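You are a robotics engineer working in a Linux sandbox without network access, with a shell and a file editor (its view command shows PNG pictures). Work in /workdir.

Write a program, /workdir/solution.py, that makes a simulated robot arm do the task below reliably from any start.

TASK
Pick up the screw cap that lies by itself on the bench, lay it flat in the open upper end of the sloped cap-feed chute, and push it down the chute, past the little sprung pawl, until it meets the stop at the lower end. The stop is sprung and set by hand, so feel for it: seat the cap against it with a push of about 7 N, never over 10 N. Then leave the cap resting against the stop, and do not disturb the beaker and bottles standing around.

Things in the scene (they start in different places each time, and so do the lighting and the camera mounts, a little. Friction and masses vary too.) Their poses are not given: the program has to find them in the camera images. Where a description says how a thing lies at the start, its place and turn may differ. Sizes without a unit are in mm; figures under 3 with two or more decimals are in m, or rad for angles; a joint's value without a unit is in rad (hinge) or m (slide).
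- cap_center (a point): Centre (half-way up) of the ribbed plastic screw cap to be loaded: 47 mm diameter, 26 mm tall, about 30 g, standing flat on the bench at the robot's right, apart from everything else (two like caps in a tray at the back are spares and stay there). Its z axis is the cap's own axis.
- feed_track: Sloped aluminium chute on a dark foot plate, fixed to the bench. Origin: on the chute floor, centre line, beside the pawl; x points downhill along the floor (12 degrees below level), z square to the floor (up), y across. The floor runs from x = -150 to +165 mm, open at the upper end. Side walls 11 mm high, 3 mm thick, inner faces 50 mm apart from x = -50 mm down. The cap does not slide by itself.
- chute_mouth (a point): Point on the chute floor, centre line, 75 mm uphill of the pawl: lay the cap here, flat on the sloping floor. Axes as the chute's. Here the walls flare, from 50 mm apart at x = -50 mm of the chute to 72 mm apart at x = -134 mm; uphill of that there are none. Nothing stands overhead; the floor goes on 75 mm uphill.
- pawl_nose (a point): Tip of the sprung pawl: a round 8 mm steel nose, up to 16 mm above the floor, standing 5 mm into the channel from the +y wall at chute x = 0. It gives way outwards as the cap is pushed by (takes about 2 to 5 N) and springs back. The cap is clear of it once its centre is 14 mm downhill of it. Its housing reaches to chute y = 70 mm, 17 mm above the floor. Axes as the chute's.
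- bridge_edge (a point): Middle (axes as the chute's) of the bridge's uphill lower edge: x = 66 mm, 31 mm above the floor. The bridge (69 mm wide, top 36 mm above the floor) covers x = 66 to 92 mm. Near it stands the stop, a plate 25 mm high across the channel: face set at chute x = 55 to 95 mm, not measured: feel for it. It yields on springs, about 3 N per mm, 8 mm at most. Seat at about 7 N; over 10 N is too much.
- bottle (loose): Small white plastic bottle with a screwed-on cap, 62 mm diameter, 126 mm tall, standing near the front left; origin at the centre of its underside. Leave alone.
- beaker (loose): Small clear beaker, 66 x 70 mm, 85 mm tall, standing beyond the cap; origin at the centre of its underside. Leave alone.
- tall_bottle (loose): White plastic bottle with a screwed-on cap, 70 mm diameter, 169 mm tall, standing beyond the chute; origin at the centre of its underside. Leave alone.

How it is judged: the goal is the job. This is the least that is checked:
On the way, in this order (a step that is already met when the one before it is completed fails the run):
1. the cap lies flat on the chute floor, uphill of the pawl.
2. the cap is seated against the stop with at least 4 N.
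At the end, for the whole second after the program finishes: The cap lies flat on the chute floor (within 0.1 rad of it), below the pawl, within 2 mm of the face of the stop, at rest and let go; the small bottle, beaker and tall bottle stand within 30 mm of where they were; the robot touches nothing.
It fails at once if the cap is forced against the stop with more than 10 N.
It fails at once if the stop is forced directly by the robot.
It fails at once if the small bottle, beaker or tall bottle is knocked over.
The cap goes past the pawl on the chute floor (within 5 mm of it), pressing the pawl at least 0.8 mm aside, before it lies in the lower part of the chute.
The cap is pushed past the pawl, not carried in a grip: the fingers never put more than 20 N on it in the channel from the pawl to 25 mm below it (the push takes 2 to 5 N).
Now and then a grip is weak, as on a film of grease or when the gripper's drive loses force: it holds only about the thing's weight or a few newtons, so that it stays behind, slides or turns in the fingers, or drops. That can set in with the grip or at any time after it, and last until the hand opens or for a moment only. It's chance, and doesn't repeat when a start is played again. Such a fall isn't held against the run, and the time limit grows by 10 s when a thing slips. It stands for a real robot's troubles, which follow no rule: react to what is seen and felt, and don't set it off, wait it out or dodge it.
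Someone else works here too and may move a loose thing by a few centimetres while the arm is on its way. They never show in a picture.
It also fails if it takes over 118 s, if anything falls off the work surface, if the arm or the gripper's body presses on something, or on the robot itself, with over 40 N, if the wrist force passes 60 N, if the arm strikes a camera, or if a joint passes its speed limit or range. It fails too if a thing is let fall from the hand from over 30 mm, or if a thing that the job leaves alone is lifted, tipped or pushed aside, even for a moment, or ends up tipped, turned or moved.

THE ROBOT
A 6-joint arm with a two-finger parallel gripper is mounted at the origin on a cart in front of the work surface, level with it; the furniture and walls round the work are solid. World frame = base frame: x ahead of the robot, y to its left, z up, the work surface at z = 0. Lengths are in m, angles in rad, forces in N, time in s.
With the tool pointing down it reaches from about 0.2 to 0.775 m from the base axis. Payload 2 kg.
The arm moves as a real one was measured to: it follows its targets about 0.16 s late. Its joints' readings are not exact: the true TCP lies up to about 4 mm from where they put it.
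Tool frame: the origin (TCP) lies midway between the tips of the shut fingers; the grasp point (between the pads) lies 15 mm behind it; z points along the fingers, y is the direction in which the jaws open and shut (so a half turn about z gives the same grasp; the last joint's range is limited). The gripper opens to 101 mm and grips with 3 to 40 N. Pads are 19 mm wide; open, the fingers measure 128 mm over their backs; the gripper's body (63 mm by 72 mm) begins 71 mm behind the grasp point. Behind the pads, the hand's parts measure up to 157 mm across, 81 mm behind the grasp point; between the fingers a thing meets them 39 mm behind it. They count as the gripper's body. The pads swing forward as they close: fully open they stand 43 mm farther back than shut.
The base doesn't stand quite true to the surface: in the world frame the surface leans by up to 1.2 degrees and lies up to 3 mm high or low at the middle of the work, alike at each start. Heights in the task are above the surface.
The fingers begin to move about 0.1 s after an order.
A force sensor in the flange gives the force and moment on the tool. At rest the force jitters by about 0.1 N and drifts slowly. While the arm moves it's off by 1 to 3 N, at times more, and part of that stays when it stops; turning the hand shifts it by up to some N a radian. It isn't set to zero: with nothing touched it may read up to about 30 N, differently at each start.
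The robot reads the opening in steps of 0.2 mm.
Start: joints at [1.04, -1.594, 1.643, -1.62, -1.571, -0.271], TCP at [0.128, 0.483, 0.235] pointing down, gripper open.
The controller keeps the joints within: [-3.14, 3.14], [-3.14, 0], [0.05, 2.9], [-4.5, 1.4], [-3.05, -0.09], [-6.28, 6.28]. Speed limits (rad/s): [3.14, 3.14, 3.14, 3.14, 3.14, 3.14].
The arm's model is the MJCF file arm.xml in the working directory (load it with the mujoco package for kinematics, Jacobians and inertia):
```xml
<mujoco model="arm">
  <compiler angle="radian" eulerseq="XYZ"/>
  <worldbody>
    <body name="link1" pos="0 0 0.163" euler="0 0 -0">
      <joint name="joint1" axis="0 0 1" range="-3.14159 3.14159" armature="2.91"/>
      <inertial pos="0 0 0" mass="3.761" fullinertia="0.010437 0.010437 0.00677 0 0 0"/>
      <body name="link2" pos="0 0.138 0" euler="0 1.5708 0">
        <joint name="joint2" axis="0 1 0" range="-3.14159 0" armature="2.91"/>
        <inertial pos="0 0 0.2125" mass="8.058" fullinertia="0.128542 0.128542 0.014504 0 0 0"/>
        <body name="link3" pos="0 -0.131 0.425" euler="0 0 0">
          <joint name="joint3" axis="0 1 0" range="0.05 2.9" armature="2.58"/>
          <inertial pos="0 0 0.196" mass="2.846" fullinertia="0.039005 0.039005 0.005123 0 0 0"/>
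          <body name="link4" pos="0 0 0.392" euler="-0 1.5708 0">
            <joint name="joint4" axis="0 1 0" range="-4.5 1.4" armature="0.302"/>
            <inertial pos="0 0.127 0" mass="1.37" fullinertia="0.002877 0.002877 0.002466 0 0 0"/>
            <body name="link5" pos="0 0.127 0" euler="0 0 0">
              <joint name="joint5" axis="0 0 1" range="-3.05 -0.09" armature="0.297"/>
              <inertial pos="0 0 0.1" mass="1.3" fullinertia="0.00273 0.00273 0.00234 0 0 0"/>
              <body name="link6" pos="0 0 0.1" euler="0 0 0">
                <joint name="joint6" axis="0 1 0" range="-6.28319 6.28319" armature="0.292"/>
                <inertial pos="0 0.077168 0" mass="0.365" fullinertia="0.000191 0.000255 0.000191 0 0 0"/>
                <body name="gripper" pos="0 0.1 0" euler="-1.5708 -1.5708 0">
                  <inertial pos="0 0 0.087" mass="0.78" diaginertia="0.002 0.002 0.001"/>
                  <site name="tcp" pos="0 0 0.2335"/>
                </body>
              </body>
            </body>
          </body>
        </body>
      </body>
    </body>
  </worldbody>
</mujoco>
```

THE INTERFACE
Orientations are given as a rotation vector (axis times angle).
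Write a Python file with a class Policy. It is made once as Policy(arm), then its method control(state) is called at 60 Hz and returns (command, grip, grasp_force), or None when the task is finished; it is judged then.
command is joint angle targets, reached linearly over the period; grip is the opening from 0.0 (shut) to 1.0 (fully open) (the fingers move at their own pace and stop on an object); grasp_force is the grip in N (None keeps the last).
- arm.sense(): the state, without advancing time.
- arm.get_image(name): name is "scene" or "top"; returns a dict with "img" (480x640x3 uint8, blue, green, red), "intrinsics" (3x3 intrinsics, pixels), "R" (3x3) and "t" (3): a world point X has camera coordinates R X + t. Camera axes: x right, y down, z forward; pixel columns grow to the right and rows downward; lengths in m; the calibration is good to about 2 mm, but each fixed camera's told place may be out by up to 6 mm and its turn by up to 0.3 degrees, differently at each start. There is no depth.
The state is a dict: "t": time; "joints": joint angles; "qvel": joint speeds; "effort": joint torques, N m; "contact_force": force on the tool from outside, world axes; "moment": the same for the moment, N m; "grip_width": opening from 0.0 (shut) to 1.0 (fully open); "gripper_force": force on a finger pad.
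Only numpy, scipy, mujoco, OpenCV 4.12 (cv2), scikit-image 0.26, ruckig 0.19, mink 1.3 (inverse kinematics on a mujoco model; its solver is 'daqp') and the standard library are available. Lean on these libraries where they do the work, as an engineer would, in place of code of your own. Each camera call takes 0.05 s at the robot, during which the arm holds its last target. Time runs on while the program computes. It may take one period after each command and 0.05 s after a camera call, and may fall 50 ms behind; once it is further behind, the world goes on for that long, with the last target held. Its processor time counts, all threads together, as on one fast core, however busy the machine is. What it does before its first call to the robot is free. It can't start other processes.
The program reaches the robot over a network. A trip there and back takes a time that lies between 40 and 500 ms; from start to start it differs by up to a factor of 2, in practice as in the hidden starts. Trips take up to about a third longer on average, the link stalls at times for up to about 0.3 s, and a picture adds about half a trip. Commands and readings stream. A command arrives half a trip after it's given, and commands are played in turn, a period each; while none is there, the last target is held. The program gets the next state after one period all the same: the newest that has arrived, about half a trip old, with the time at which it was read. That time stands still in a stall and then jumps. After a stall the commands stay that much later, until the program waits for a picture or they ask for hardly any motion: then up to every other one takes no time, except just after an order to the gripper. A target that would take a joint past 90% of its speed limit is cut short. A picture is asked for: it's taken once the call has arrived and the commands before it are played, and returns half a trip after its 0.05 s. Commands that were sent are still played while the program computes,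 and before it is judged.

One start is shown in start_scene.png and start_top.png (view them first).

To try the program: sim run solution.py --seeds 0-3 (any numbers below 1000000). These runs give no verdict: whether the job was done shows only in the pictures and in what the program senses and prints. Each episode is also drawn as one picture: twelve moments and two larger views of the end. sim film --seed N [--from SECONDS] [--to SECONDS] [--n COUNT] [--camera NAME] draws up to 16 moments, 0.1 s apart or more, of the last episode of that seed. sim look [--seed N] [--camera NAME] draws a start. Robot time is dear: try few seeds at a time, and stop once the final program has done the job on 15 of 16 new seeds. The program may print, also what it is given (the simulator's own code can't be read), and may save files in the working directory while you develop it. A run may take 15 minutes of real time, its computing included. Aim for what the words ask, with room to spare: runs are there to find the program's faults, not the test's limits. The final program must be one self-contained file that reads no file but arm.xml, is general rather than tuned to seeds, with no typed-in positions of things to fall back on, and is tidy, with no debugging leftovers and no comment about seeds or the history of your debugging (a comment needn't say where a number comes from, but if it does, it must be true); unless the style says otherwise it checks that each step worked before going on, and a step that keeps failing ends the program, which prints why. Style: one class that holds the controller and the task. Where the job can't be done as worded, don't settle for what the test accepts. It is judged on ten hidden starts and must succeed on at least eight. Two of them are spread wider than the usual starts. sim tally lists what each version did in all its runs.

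View /workdir/start_scene.png

View /workdir/start_top.png

```bash
cd /workdir; ls -la; cat arm.xml | head -5; sim --help; sim run --help; sim look --help; sim film --help; nproc
```

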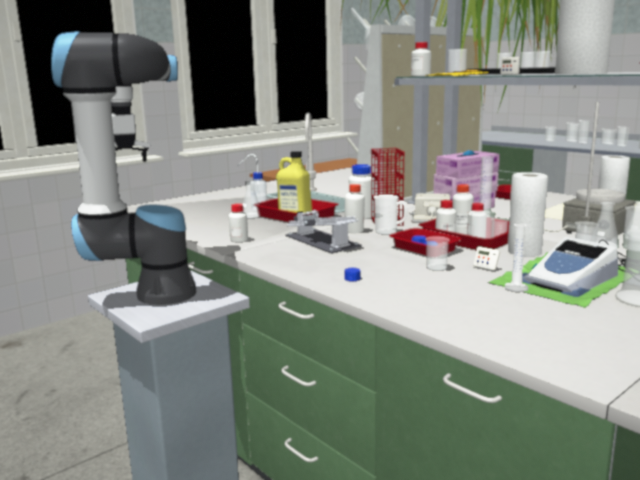

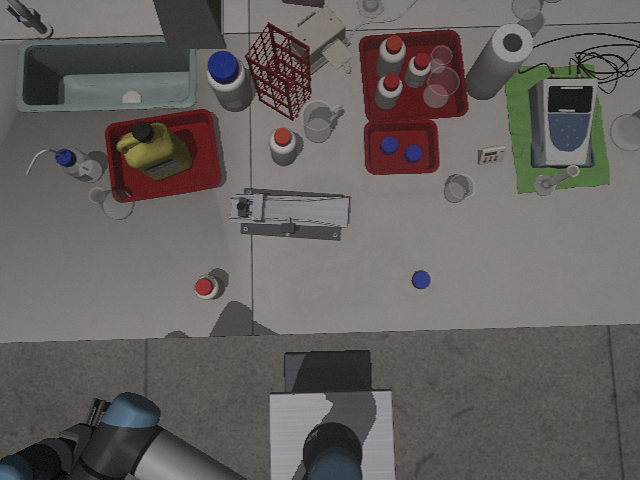

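```text
total 812
drwxr-xr-x  3 agent agent   4096 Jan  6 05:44 .
drwxr-xr-x 23 root  root    4096 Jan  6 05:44 ..
-rw-r--r--  1 agent agent   1909 Jan  1  1970 arm.xml
drwxr-xr-x  2 agent agent   4096 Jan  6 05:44 pics
-rw-r--r--  1 agent agent 335678 Jan  1  1970 start_scene.png
-rw-r--r--  1 agent agent 477499 Jan  1  1970 start_top.png
<mujoco model="arm">
  <compiler angle="radian" eulerseq="XYZ"/>
  <worldbody>
    <body name="link1" pos="0 0 0.163" euler="0 0 -0">
      <joint name="joint1" axis="0 0 1" range="-3.14159 3.14159" armature="2.91"/>
usage: sim [-h] {run,look,film,tally} ...

positional arguments:
  {run,look,film,tally}

options:
  -h, --help            show this help message and exit
usage: sim run [-h] [--seeds SEEDS] [--film] program

positional arguments:
  program

options:
  -h, --help     show this help message and exit
  --seeds SEEDS
  --film
usage: sim look [-h] [--seed SEED] [--camera CAMERA]

options:
  -h, --help       show this help message and exit
  --seed SEED
  --camera CAMERA
usage: sim film [-h] [--seed SEED] [--from START] [--to STOP] [--n N]
                [--camera CAMERA]

options:
  -h, --help       show this help message and exit
  --seed SEED
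  --from START
  --to STOP
  --n N
  --camera CAMERA
4
```

```bash
cd /workdir; mkdir -p data; cat > probe.py <<'E'
import numpy as np, pickle, time, os
class Policy:
    def __init__(s, arm):
        s.arm=arm
    def control(s, st):
        d={'st':st}
        for n in ('top','scene'):
            d[n]=[s.arm.get_image(n) for _ in range(3)]
        print(st, s.arm.sense()['t'])
        for n in ('top','scene'):
            i=d[n][0]; print(n,i['intrinsics'],i['R'],-i['R'].T@i['t'])
        k=len(os.listdir('data'))
        pickle.dump(d,open(f'data/p{k}_{int(time.time()*1000)%100000}.pkl','wb'))
        return None
E
time sim run probe.py --seeds 0-7; ls data pics; sim look --seed 1; sim tally
```

```text
seed 0: ran (5.16 s)
  peaks (forces smoothed over 0.04 s; joint_speed as a share of its limit): {'wrist_N': 0.03, 'joint_speed': 0.0}
  printed:
    {'t': 0.0, 'joints': array([ 1.039692, -1.5939  ,  1.643412, -1.6203  , -1.5708  , -0.271308]), 'qvel': array([ 0.00111622, -0.00050865, -0.00180285, -0.00152232, -0.00106105,
           -0.00062794]), 'effort': array([ 3.27425661e-01, -2.14397299e+01, -2.25119851e+01, -2.40298260e+00,
            3.63208205e-02,  2.26957529e-03]), 'contact_force': array([ 2.70653976,  4.97127031, -8.31216102]), 'moment': array([ 0.12936444, -0.16300957, -0.05478365]), 'gripper_force': 0.0, 'grip_width': 0.9997619047619049} 3.6083
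    top [[523.4198247    0.         322.14579434]
     [  0.         523.4198247  228.50455818]
     [  0.           0.           1.        ]] [[ 0.00252394 -0.99984654  0.01733584]
     [-0.99156364 -0.00474895 -0.12953375]
     [ 0.12959619 -0.01686265 -0.99142346]] [0.3933395  0.05348511 1.38306039]
    scene [[593.78636965   0.         314.60347276]
     [  0.         593.78636965 230.64875656]
     [  0.           0.           1.        ]] [[ 0.74825175 -0.66332367 -0.01100113]
     [-0.17177236 -0.17769472 -0.96897825]
     [ 0.64079137  0.72692936 -0.24690106]] [-0.67281317 -1.37821764  0.54907679]
seed 1: ran (5.08 s)
  peaks (forces smoothed over 0.04 s; joint_speed as a share of its limit): {'wrist_N': 0.03, 'joint_speed': 0.0}
  printed:
    {'t': 0.0, 'joints': array([ 1.039704, -1.5939  ,  1.6434  , -1.6203  , -1.5708  , -0.271296]), 'qvel': array([-0.00036966,  0.00053879, -0.00148594, -0.00071748,  0.00307368,
            0.00124689]), 'effort': array([ 3.28667150e-01, -2.14472371e+01, -2.25091516e+01, -2.40213239e+00,
            4.26471734e-02,  5.31088440e-03]), 'contact_force': array([ 0.67656808, -4.90374236, -2.14784111]), 'moment': array([-0.05053415,  0.01896424, -0.05045447]), 'gripper_force': 0.0, 'grip_width': 0.9997619047619049} 3.6083
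    top [[523.4198247    0.         322.14579434]
     [  0.         523.4198247  228.50455818]
     [  0.           0.           1.        ]] [[-0.01941078 -0.99961187  0.0199832 ]
     [-0.99426739  0.01719735 -0.10553013]
     [ 0.10514552 -0.02191707 -0.9942153 ]] [0.39317573 0.04272662 1.37873939]
    scene [[593.78636965   0.         314.60347276]
     [  0.         593.78636965 230.64875656]
     [  0.           0.           1.        ]] [[ 0.75095668 -0.66012873  0.01714993]
     [-0.15145183 -0.19745269 -0.9685426 ]
     [ 0.6427491   0.72473615 -0.24825612]] [-0.65667801 -1.35979213  0.55168225]
seed 2: ran (4.13 s)
  peaks (forces smoothed over 0.04 s; joint_speed as a share of its limit): {'wrist_N': 0.03, 'joint_speed': 0.0}
  printed:
    {'t': 0.0, 'joints': array([ 1.039704, -1.5939  ,  1.6434  , -1.6203  , -1.5708  , -0.271296]), 'qvel': array([-0.00063761, -0.00080275,  0.00171531,  0.0001472 ,  0.00203254,
           -0.00220789]), 'effort': array([ 3.27446227e-01, -2.14522836e+01, -2.25122088e+01, -2.40309673e+00,
            3.68402989e-02, -4.14435220e-03]), 'contact_force': array([-0.20442351, -1.73339488, -7.17704587]), 'moment': array([ 0.05273553,  0.10221284, -0.02539075]), 'gripper_force': 0.0, 'grip_width': 0.9997619047619049} 2.6833
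    top [[523.4198247    0.         322.14579434]
     [  0.         523.4198247  228.50455818]
     [  0.           0.           1.        ]] [[-0.02930738 -0.99953124  0.00885345]
     [-0.99157497  0.02795376 -0.12648184]
     [ 0.12617507 -0.01248571 -0.99192941]] [0.3790547  0.03564669 1.40753119]
    scene [[593.78636965   0.         314.60347276]
     [  0.         593.78636965 230.64875656]
     [  0.           0.           1.        ]] [[ 0.7526624  -0.65795421  0.02440428]
     [-0.14755066 -0.20468064 -0.96764386]
     [ 0.64166044  0.72470828 -0.251137  ]] [-0.67759482 -1.37838557  0.55760818]
seed 3: ran (4.58 s)
  peaks (forces smoothed over 0.04 s; joint_speed as a share of its limit): {'wrist_N': 0.03, 'joint_speed': 0.0}
  printed:
    {'t': 0.0, 'joints': array([ 1.039704, -1.5939  ,  1.6434  , -1.6203  , -1.570788, -0.271296]), 'qvel': array([-0.00099147,  0.00123359,  0.00058406,  0.00057493,  0.0003061 ,
           -0.0017033 ]), 'effort': array([ 3.22654584e-01, -2.14607622e+01, -2.25134986e+01, -2.39667383e+00,
            3.95418701e-02, -8.41432375e-04]), 'contact_force': array([2.39647553, 0.10383698, 0.4454384 ]), 'moment': array([ 0.00022131, -0.0317359 , -0.0137428 ]), 'gripper_force': 0.0, 'grip_width': 0.9997619047619049} 3.125
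    top [[523.4198247    0.         322.14579434]
     [  0.         523.4198247  228.50455818]
     [  0.           0.           1.        ]] [[-0.01251477 -0.9998568   0.01139098]
     [-0.99355497  0.01115079 -0.11280154]
     [ 0.11265837 -0.01272925 -0.99355224]] [0.39437282 0.03514384 1.40266358]
    scene [[593.78636965   0.         314.60347276]
     [  0.         593.78636965 230.64875656]
     [  0.           0.           1.        ]] [[ 0.76212227 -0.64576623  0.04642861]
     [-0.12727387 -0.21974654 -0.96721912]
     [ 0.63479997  0.73123008 -0.2496629 ]] [-0.66809961 -1.36664407  0.56182142]
seed 4: ran (4.24 s)
  peaks (forces smoothed over 0.04 s; joint_speed as a share of its limit): {'wrist_N': 0.03, 'joint_speed': 0.0}
  printed:
    {'t': 0.0, 'joints': array([ 1.039704, -1.5939  ,  1.6434  , -1.6203  , -1.5708  , -0.271296]), 'qvel': array([-0.0001931 ,  0.00066882, -0.00026226, -0.00158716, -0.00026116,
           -0.00011683]), 'effort': array([ 3.26447806e-01, -2.14567256e+01, -2.25135243e+01, -2.40082641e+00,
            3.17203501e-02, -3.15328750e-03]), 'contact_force': array([-6.09297483, -0.6128286 , -1.78369925]), 'moment': array([ 0.00168377,  0.19071068, -0.06237086]), 'gripper_force': 0.0, 'grip_width': 0.9997619047619049} 2.7917
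    top [[523.4198247    0.         322.14579434]
     [  0.         523.4198247  228.50455818]
     [  0.           0.           1.        ]] [[-0.03296138 -0.99925814  0.01991782]
     [-0.99076424  0.03004561 -0.13222514]
     [ 0.1315286  -0.02409219 -0.99101957]] [0.39541178 0.04088133 1.37539535]
    scene [[593.78636965   0.         314.60347276]
     [  0.         593.78636965 230.64875656]
     [  0.           0.           1.        ]] [[ 0.75137815 -0.65941144  0.02464603]
     [-0.15776094 -0.21577935 -0.96361339]
     [ 0.6407358   0.72014986 -0.26616126]] [-0.66176722 -1.35565818  0.57320864]
seed 5: ran (5.37 s)
  peaks (forces smoothed over 0.04 s; joint_speed as a share of its limit): {'wrist_N': 0.03, 'joint_speed': 0.0}
  printed:
    {'t': 0.0, 'joints': array([ 1.039704, -1.5939  ,  1.6434  , -1.620312, -1.5708  , -0.271308]), 'qvel': array([ 0.0006256 ,  0.0024277 , -0.00069864, -0.00254584,  0.0013928 ,
           -0.00066173]), 'effort': array([ 3.27014092e-01, -2.14672184e+01, -2.25192585e+01, -2.39818770e+00,
            3.01837867e-02,  2.64491633e-03]), 'contact_force': array([ 1.04162025, -5.81228962, -1.17118102]), 'moment': array([-0.34529387, -0.11114569,  0.23836771]), 'gripper_force': 0.0, 'grip_width': 0.9997619047619049} 3.8833
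    top [[523.4198247    0.         322.14579434]
     [  0.         523.4198247  228.50455818]
     [  0.           0.           1.        ]] [[-0.01991111 -0.99966141  0.01675124]
     [-0.99032655  0.01741844 -0.13765872]
     [ 0.13732033 -0.01933014 -0.99033806]] [0.36942433 0.04152589 1.40504572]
    scene [[593.78636965   0.         314.60347276]
     [  0.         593.78636965 230.64875656]
     [  0.           0.           1.        ]] [[ 0.74618819 -0.66569884  0.00694536]
     [-0.15379678 -0.18252394 -0.97109812]
     [ 0.64772659  0.72355378 -0.23857955]] [-0.66592542 -1.35054089  0.55001104]
seed 6: ran (5.18 s)
  peaks (forces smoothed over 0.04 s; joint_speed as a share of its limit): {'wrist_N': 0.03, 'joint_speed': 0.0}
  printed:
    {'t': 0.0, 'joints': array([ 1.039692, -1.5939  ,  1.6434  , -1.6203  , -1.570812, -0.271296]), 'qvel': array([-1.11984090e-03,  2.01255944e-03,  5.07208531e-04, -1.75682068e-03,
            4.22012223e-05,  4.34751502e-05]), 'effort': array([ 3.24667577e-01, -2.14573299e+01, -2.25125876e+01, -2.39546135e+00,
            4.23193452e-02,  2.53956287e-03]), 'contact_force': array([-2.49973939,  6.68873778,  0.72550501]), 'moment': array([0.17702838, 0.05397248, 0.07244262]), 'gripper_force': 0.0, 'grip_width': 0.9997619047619049} 3.7
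    top [[523.4198247    0.         322.14579434]
     [  0.         523.4198247  228.50455818]
     [  0.           0.           1.        ]] [[ 0.02371699 -0.99962588  0.0136234 ]
     [-0.9921105  -0.02521233 -0.12280508]
     [ 0.12310261 -0.01060335 -0.9923373 ]] [0.37718946 0.02281913 1.40633843]
    scene [[593.78636965   0.         314.60347276]
     [  0.         593.78636965 230.64875656]
     [  0.           0.           1.        ]] [[ 0.74940506 -0.66211091  0.00109803]
     [-0.16603167 -0.18952652 -0.96773611]
     [ 0.64095674  0.72504403 -0.25196351]] [-0.65543109 -1.34995552  0.57423245]
seed 7: ran (4.7 s)
  peaks (forces smoothed over 0.04 s; joint_speed as a share of its limit): {'wrist_N': 0.03, 'joint_speed': 0.0}
  printed:
    {'t': 0.0, 'joints': array([ 1.039692, -1.5939  ,  1.6434  , -1.620312, -1.5708  , -0.271308]), 'qvel': array([-0.00081509,  0.00024118,  0.00046244, -0.00043454,  0.00251226,
           -0.00186998]), 'effort': array([ 3.26299150e-01, -2.14508751e+01, -2.25172279e+01, -2.39000155e+00,
            3.24535677e-02, -7.98214052e-03]), 'contact_force': array([ 1.42017339, -4.68387289,  0.49121093]), 'moment': array([-0.09667616, -0.03155623,  0.00576006]), 'gripper_force': 0.0, 'grip_width': 0.9997619047619049} 3.2167
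    top [[523.4198247    0.         322.14579434]
     [  0.         523.4198247  228.50455818]
     [  0.           0.           1.        ]] [[-0.01619041 -0.99902857  0.04098529]
     [-0.99357225  0.0114819  -0.11261597]
     [ 0.11203598 -0.04254514 -0.99279295]] [0.3945412  0.05160076 1.37534161]
    scene [[593.78636965   0.         314.60347276]
     [  0.         593.78636965 230.64875656]
     [  0.           0.           1.        ]] [[ 0.74016761 -0.67239972  0.00552451]
     [-0.15349611 -0.17695374 -0.97217607]
     [ 0.65466851  0.71872525 -0.23418617]] [-0.68670004 -1.37159848  0.54573845]
8 run
data:
p0_6392.pkl
p1_7030.pkl
p2_7797.pkl
p3_7911.pkl
p4_24730.pkl
p5_26542.pkl
p6_26886.pkl
p7_26979.pkl

pics:
picture: /workdir/pics/look_1.png
version 1, probe.py: 8 runs, on seeds 0-7; peak wrist force 0 N, highest fall 0 mm, largest shift of a thing to be left alone 0 mm
The program as it stands hasn't run.

real	0m38.381s
user	0m0.048s
sys	0m0.013s
```

```bash
cd /workdir; cat > v.py <<'E'
import pickle,glob,numpy as np,cv2
fs=sorted(glob.glob('data/p*.pkl'))
D=[pickle.load(open(f,'rb')) for f in fs]
T=[];S=[];F=[]
for d in D:
    t=np.mean([i['img'] for i in d['top']],0).astype(np.uint8); s=np.mean([i['img'] for i in d['scene']],0).astype(np.uint8)
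    print(np.std(d['top'][0]['img'].astype(float)-d['top'][1]['img'])/1.41)
    F.append(t[60:360,140:540])
    T.append(cv2.resize(t[150:270,200:400],None,fx=4,fy=4,interpolation=cv2.INTER_CUBIC))
    S.append(cv2.resize(s[190:300,260:400],None,fx=5,fy=5,interpolation=cv2.INTER_CUBIC))
g=lambda L,n:np.vstack([np.hstack(L[i:i+n]) for i in range(0,len(L),n)])
cv2.imwrite('pics/F.png',g(F,4));cv2.imwrite('pics/T.png',g(T,2));cv2.imwrite('pics/S.png',g(S[:6],2))
E
python v.py
```

View /workdir/pics/F.png

View /workdir/pics/T.png

View /workdir/pics/S.png

```text
2.0117011290236637
1.9625714173421118
1.9319504264316922
1.9833681140740005
1.9621900473338538
2.0105594488610574
2.0995564804655626
2.011993629860509
```

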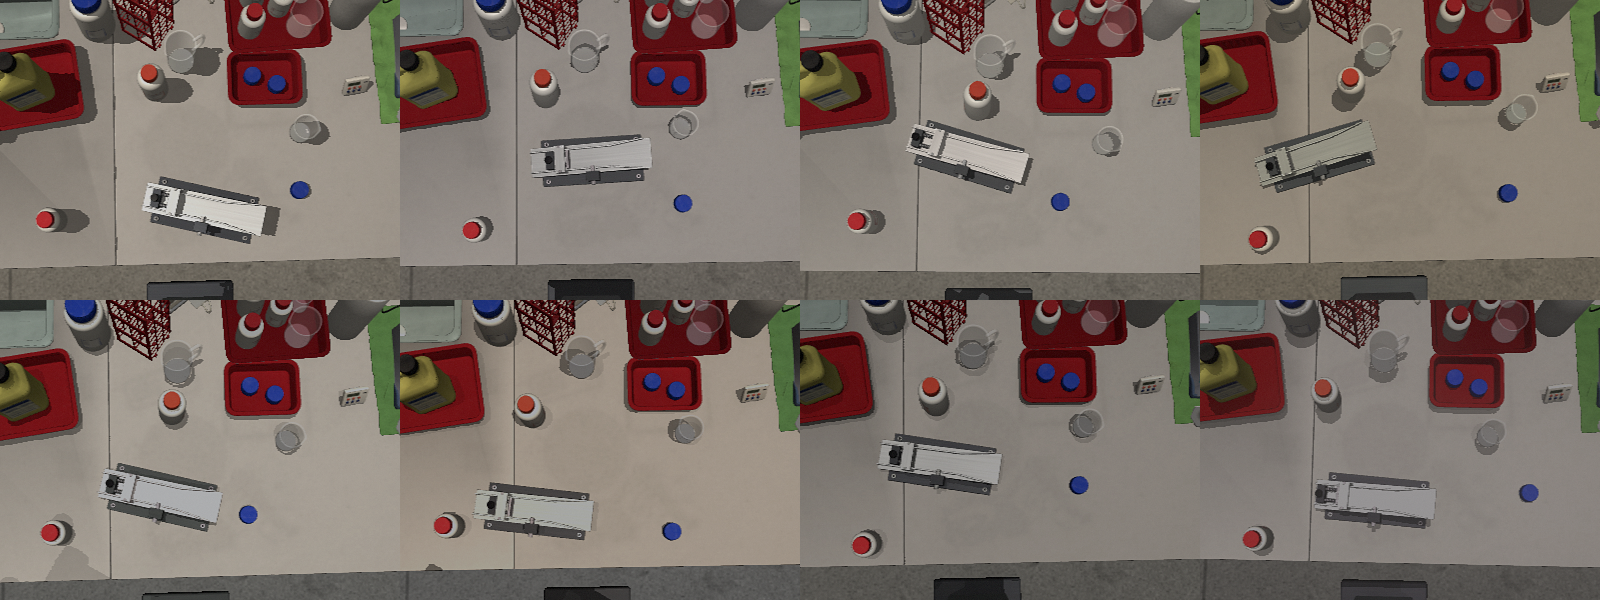

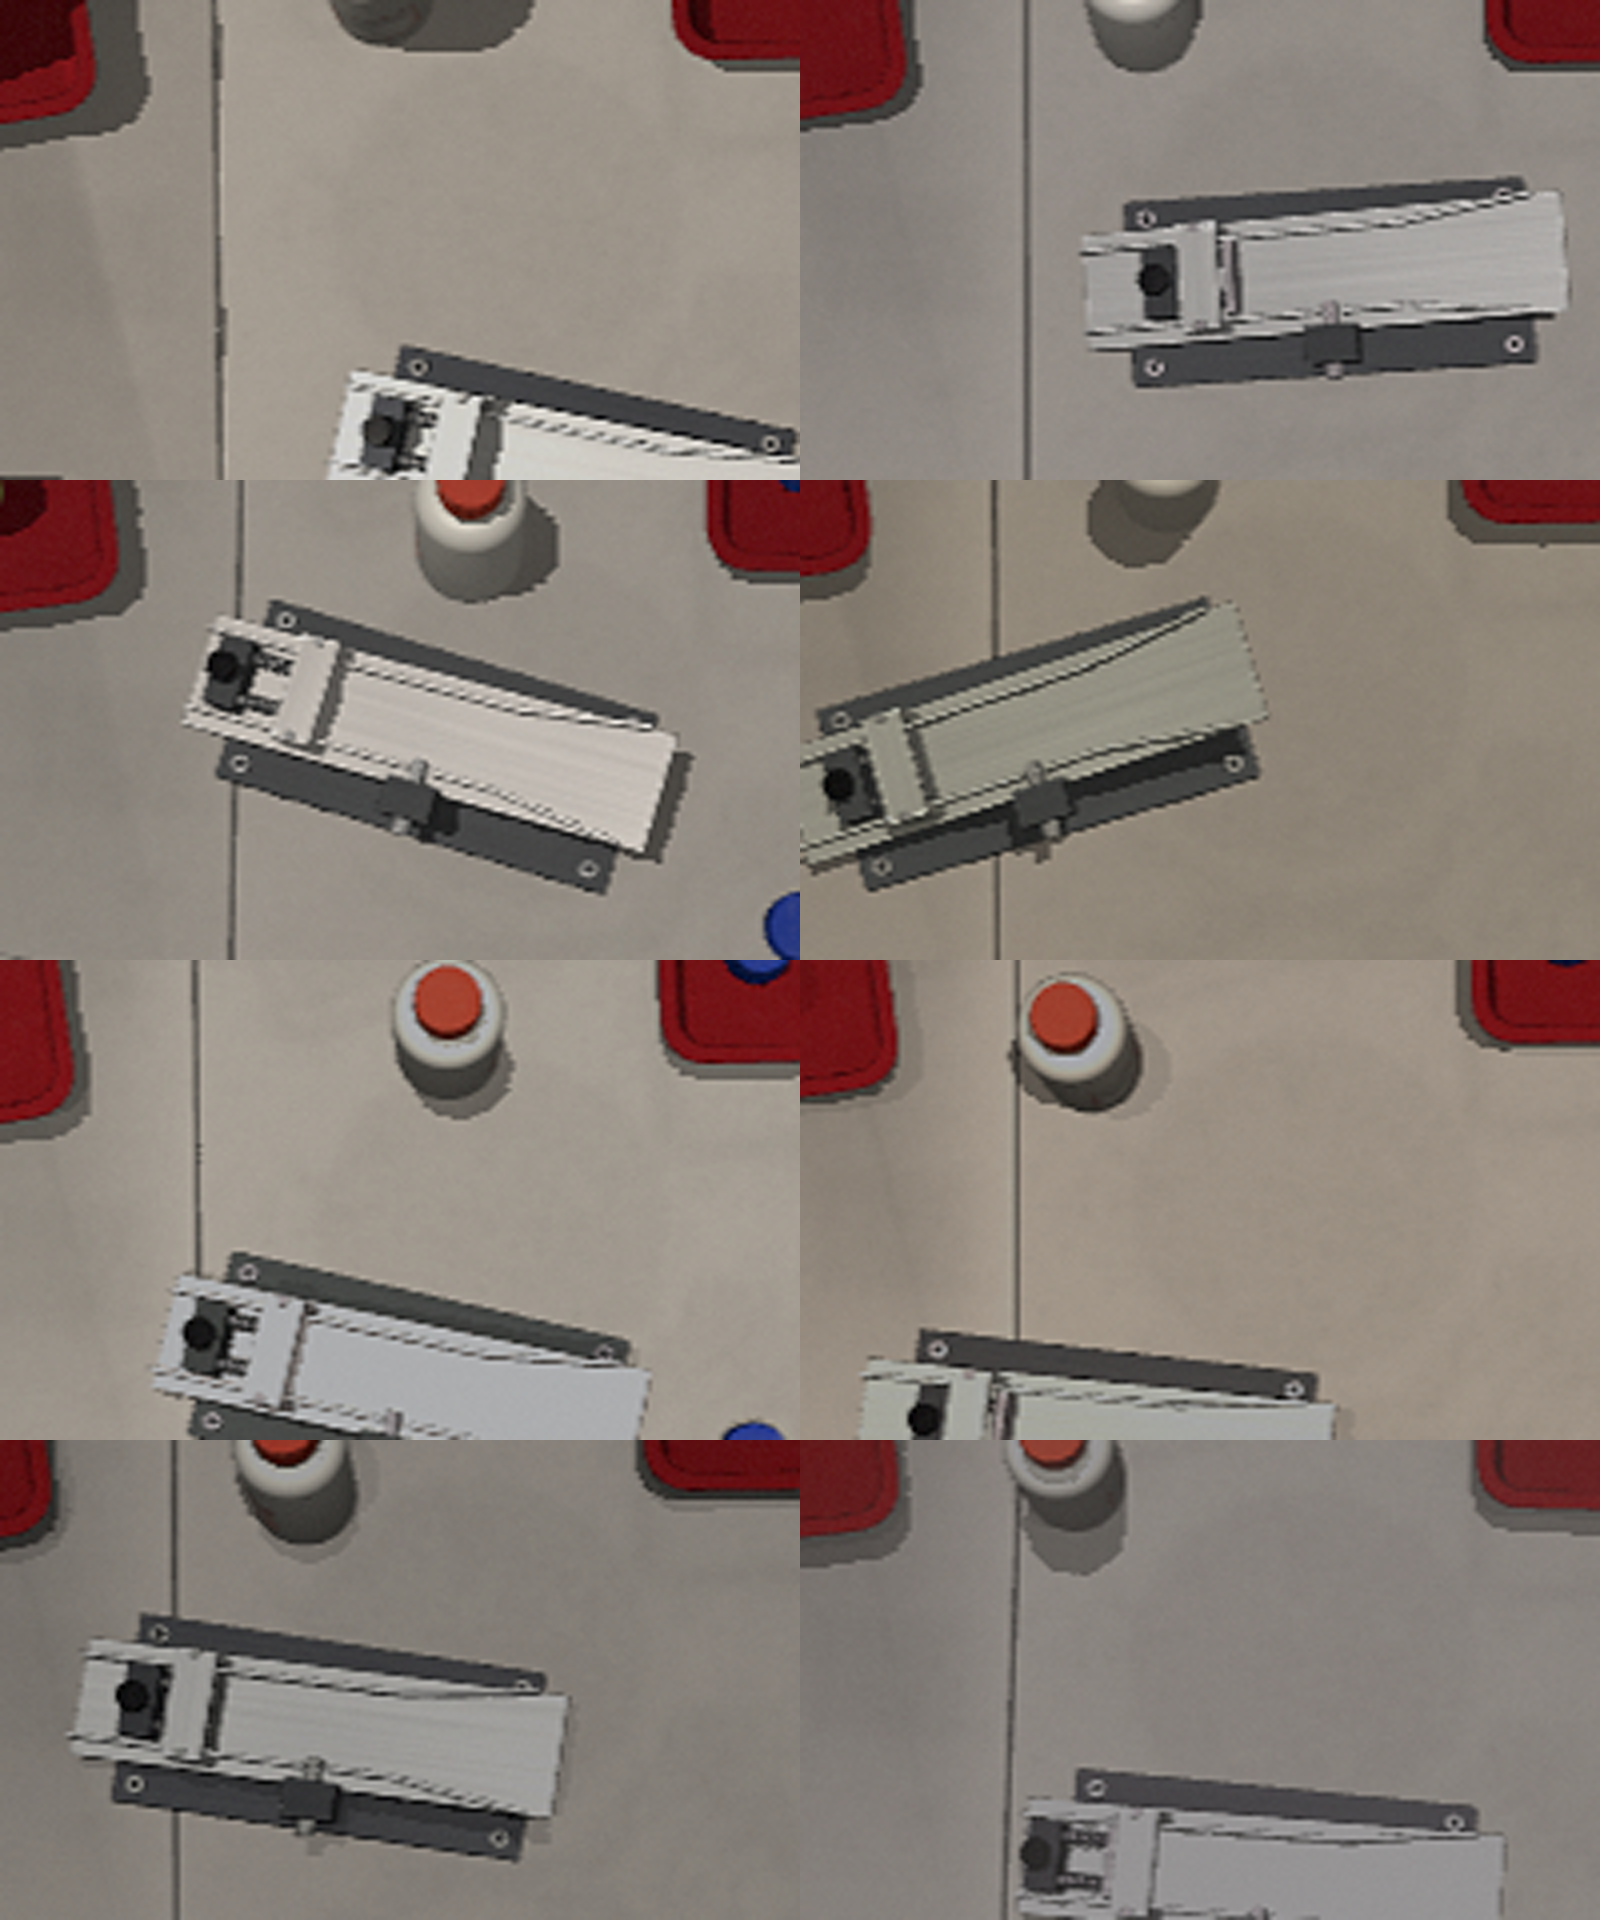

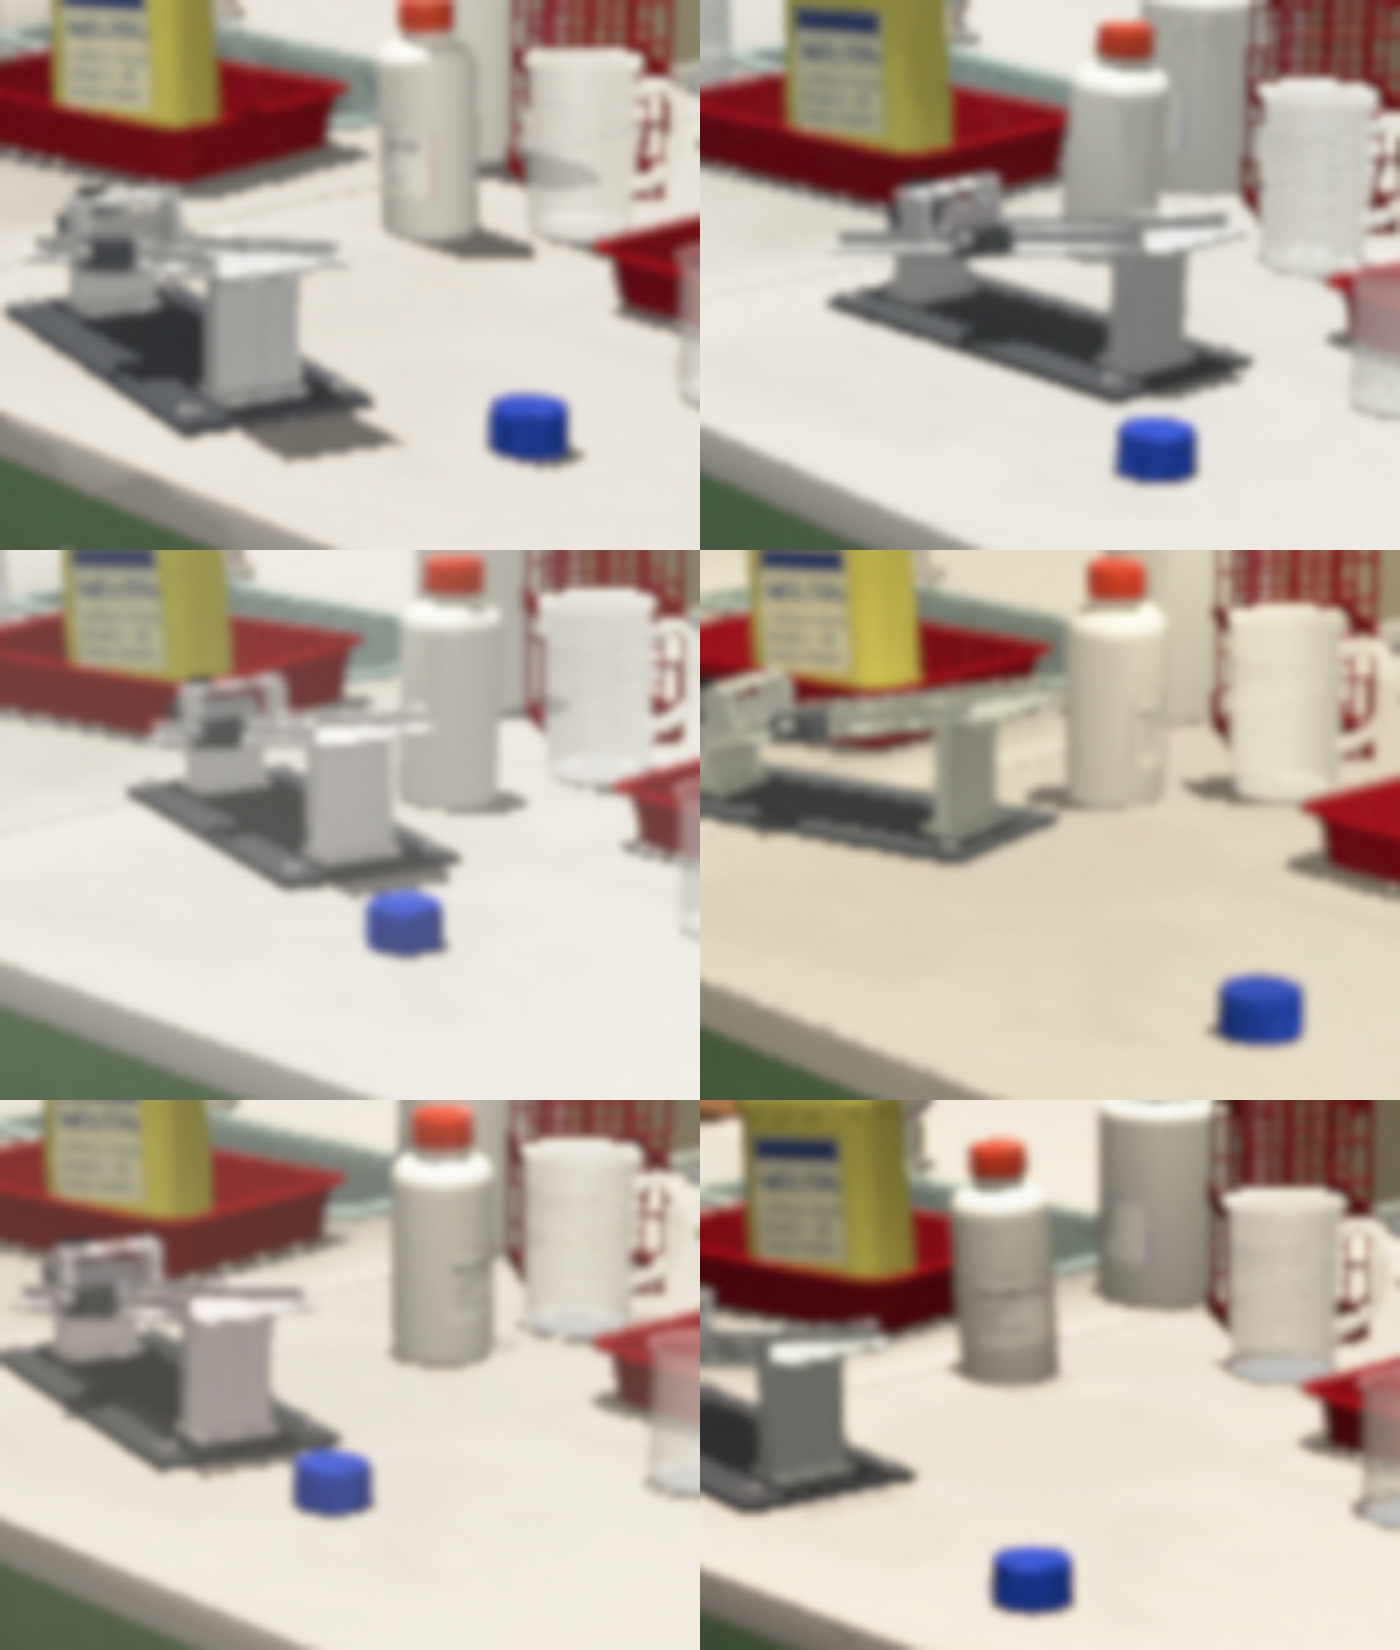

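```bash
cd /workdir; cat > v2.py <<'E'
import pickle,glob,numpy as np,cv2
fs=sorted(glob.glob('data/p*.pkl'))
D=[pickle.load(open(f,'rb')) for f in fs]
def proj(c,X):
    p=(X@c['R'].T+c['t'])@c['intrinsics'].T; return p[...,:2]/p[...,2:]
def samp(img,c,X):
    u=proj(c,X).astype(np.float32); return cv2.remap(img,u[...,0],u[...,1],cv2.INTER_CUBIC)
if __name__=='__main__':
  out=[];P=[]
  for d in D:
    c=d['top'][0]; img=np.mean([i['img'] for i in d['top']],0).astype(np.float32)
    xs=np.arange(.3,.8,.001);ys=np.arange(-.15,.4,.001)
    X=np.stack([*np.meshgrid(xs,ys,indexing='ij'),np.full((len(xs),len(ys)),.008)],-1)
    r=samp(img,c,X); g=r.max(2); m=(g<.62*np.median(g)).astype(np.uint8)
    m=cv2.morphologyEx(m,cv2.MORPH_OPEN,np.ones((5,5)))
    best=(-1e9,)
    for a in np.radians(np.arange(-30,31,1.)):
        u,v=np.meshgrid(np.arange(-160,161),np.arange(-160,161),indexing='ij')
        cx=-np.sin(a)*u+np.cos(a)*v; cy=-np.cos(a)*u-np.sin(a)*v
        T=((abs(cx)<130)&(abs(cy)<60)&(abs(cy)>42))*1.-((abs(cx)<130)&(abs(cy)<30))*.3-((abs(cx)<145)&(abs(cy)<72)&~((abs(cx)<133)&(abs(cy)<62)))*.8
        s=cv2.filter2D(m.astype(np.float32),-1,T.astype(np.float32),borderType=cv2.BORDER_CONSTANT)
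        i,j=np.unravel_index(s.argmax(),s.shape)
        if s[i,j]>best[0]: best=(s[i,j],xs[i],ys[j],a+np.pi/2)
    print(best);P.append(best[1:])
    _,x,y,a=best
    u,v=np.meshgrid(np.arange(-.2,.2,.0005),np.arange(.1,-.1,-.0005))
    X=np.stack([x+np.cos(a)*u-np.sin(a)*v,y+np.sin(a)*u+np.cos(a)*v,0*u+.008],-1)
    out.append(np.clip(samp(img,c,X),0,255).astype(np.uint8))
  np.save('data/init.npy',P)
  g=lambda L,n:np.vstack([np.hstack(L[i:i+n]) for i in range(0,len(L),n)])
  cv2.imwrite('pics/T.png',g(out,2))
E
python v2.py
```

View /workdir/pics/T.png

View /workdir/pics/look_1.png

```text
(np.float32(7399.4), np.float64(0.4470000000000001), np.float64(-0.03299999999999989), np.float64(1.3264502315156905))
(np.float32(6760.2), np.float64(0.5770000000000002), np.float64(-0.0069999999999998674), np.float64(1.6231562043547265))
(np.float32(6233.2), np.float64(0.6060000000000003), np.float64(0.05800000000000019), np.float64(1.2740903539558606))
(np.float32(5755.7), np.float64(0.5770000000000002), np.float64(0.1810000000000003), np.float64(1.8500490071139892))
(np.float32(7696.4), np.float64(0.5050000000000001), np.float64(0.06100000000000019), np.float64(1.3264502315156905))
(np.float32(8138.0), np.float64(0.4530000000000001), np.float64(0.13900000000000026), np.float64(1.4486232791552935))
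(np.float32(6915.6), np.float64(0.5650000000000002), np.float64(0.10100000000000023), np.float64(1.413716694115407))
(np.float32(7883.1), np.float64(0.46600000000000014), np.float64(0.005000000000000143), np.float64(1.5009831567151233))
```

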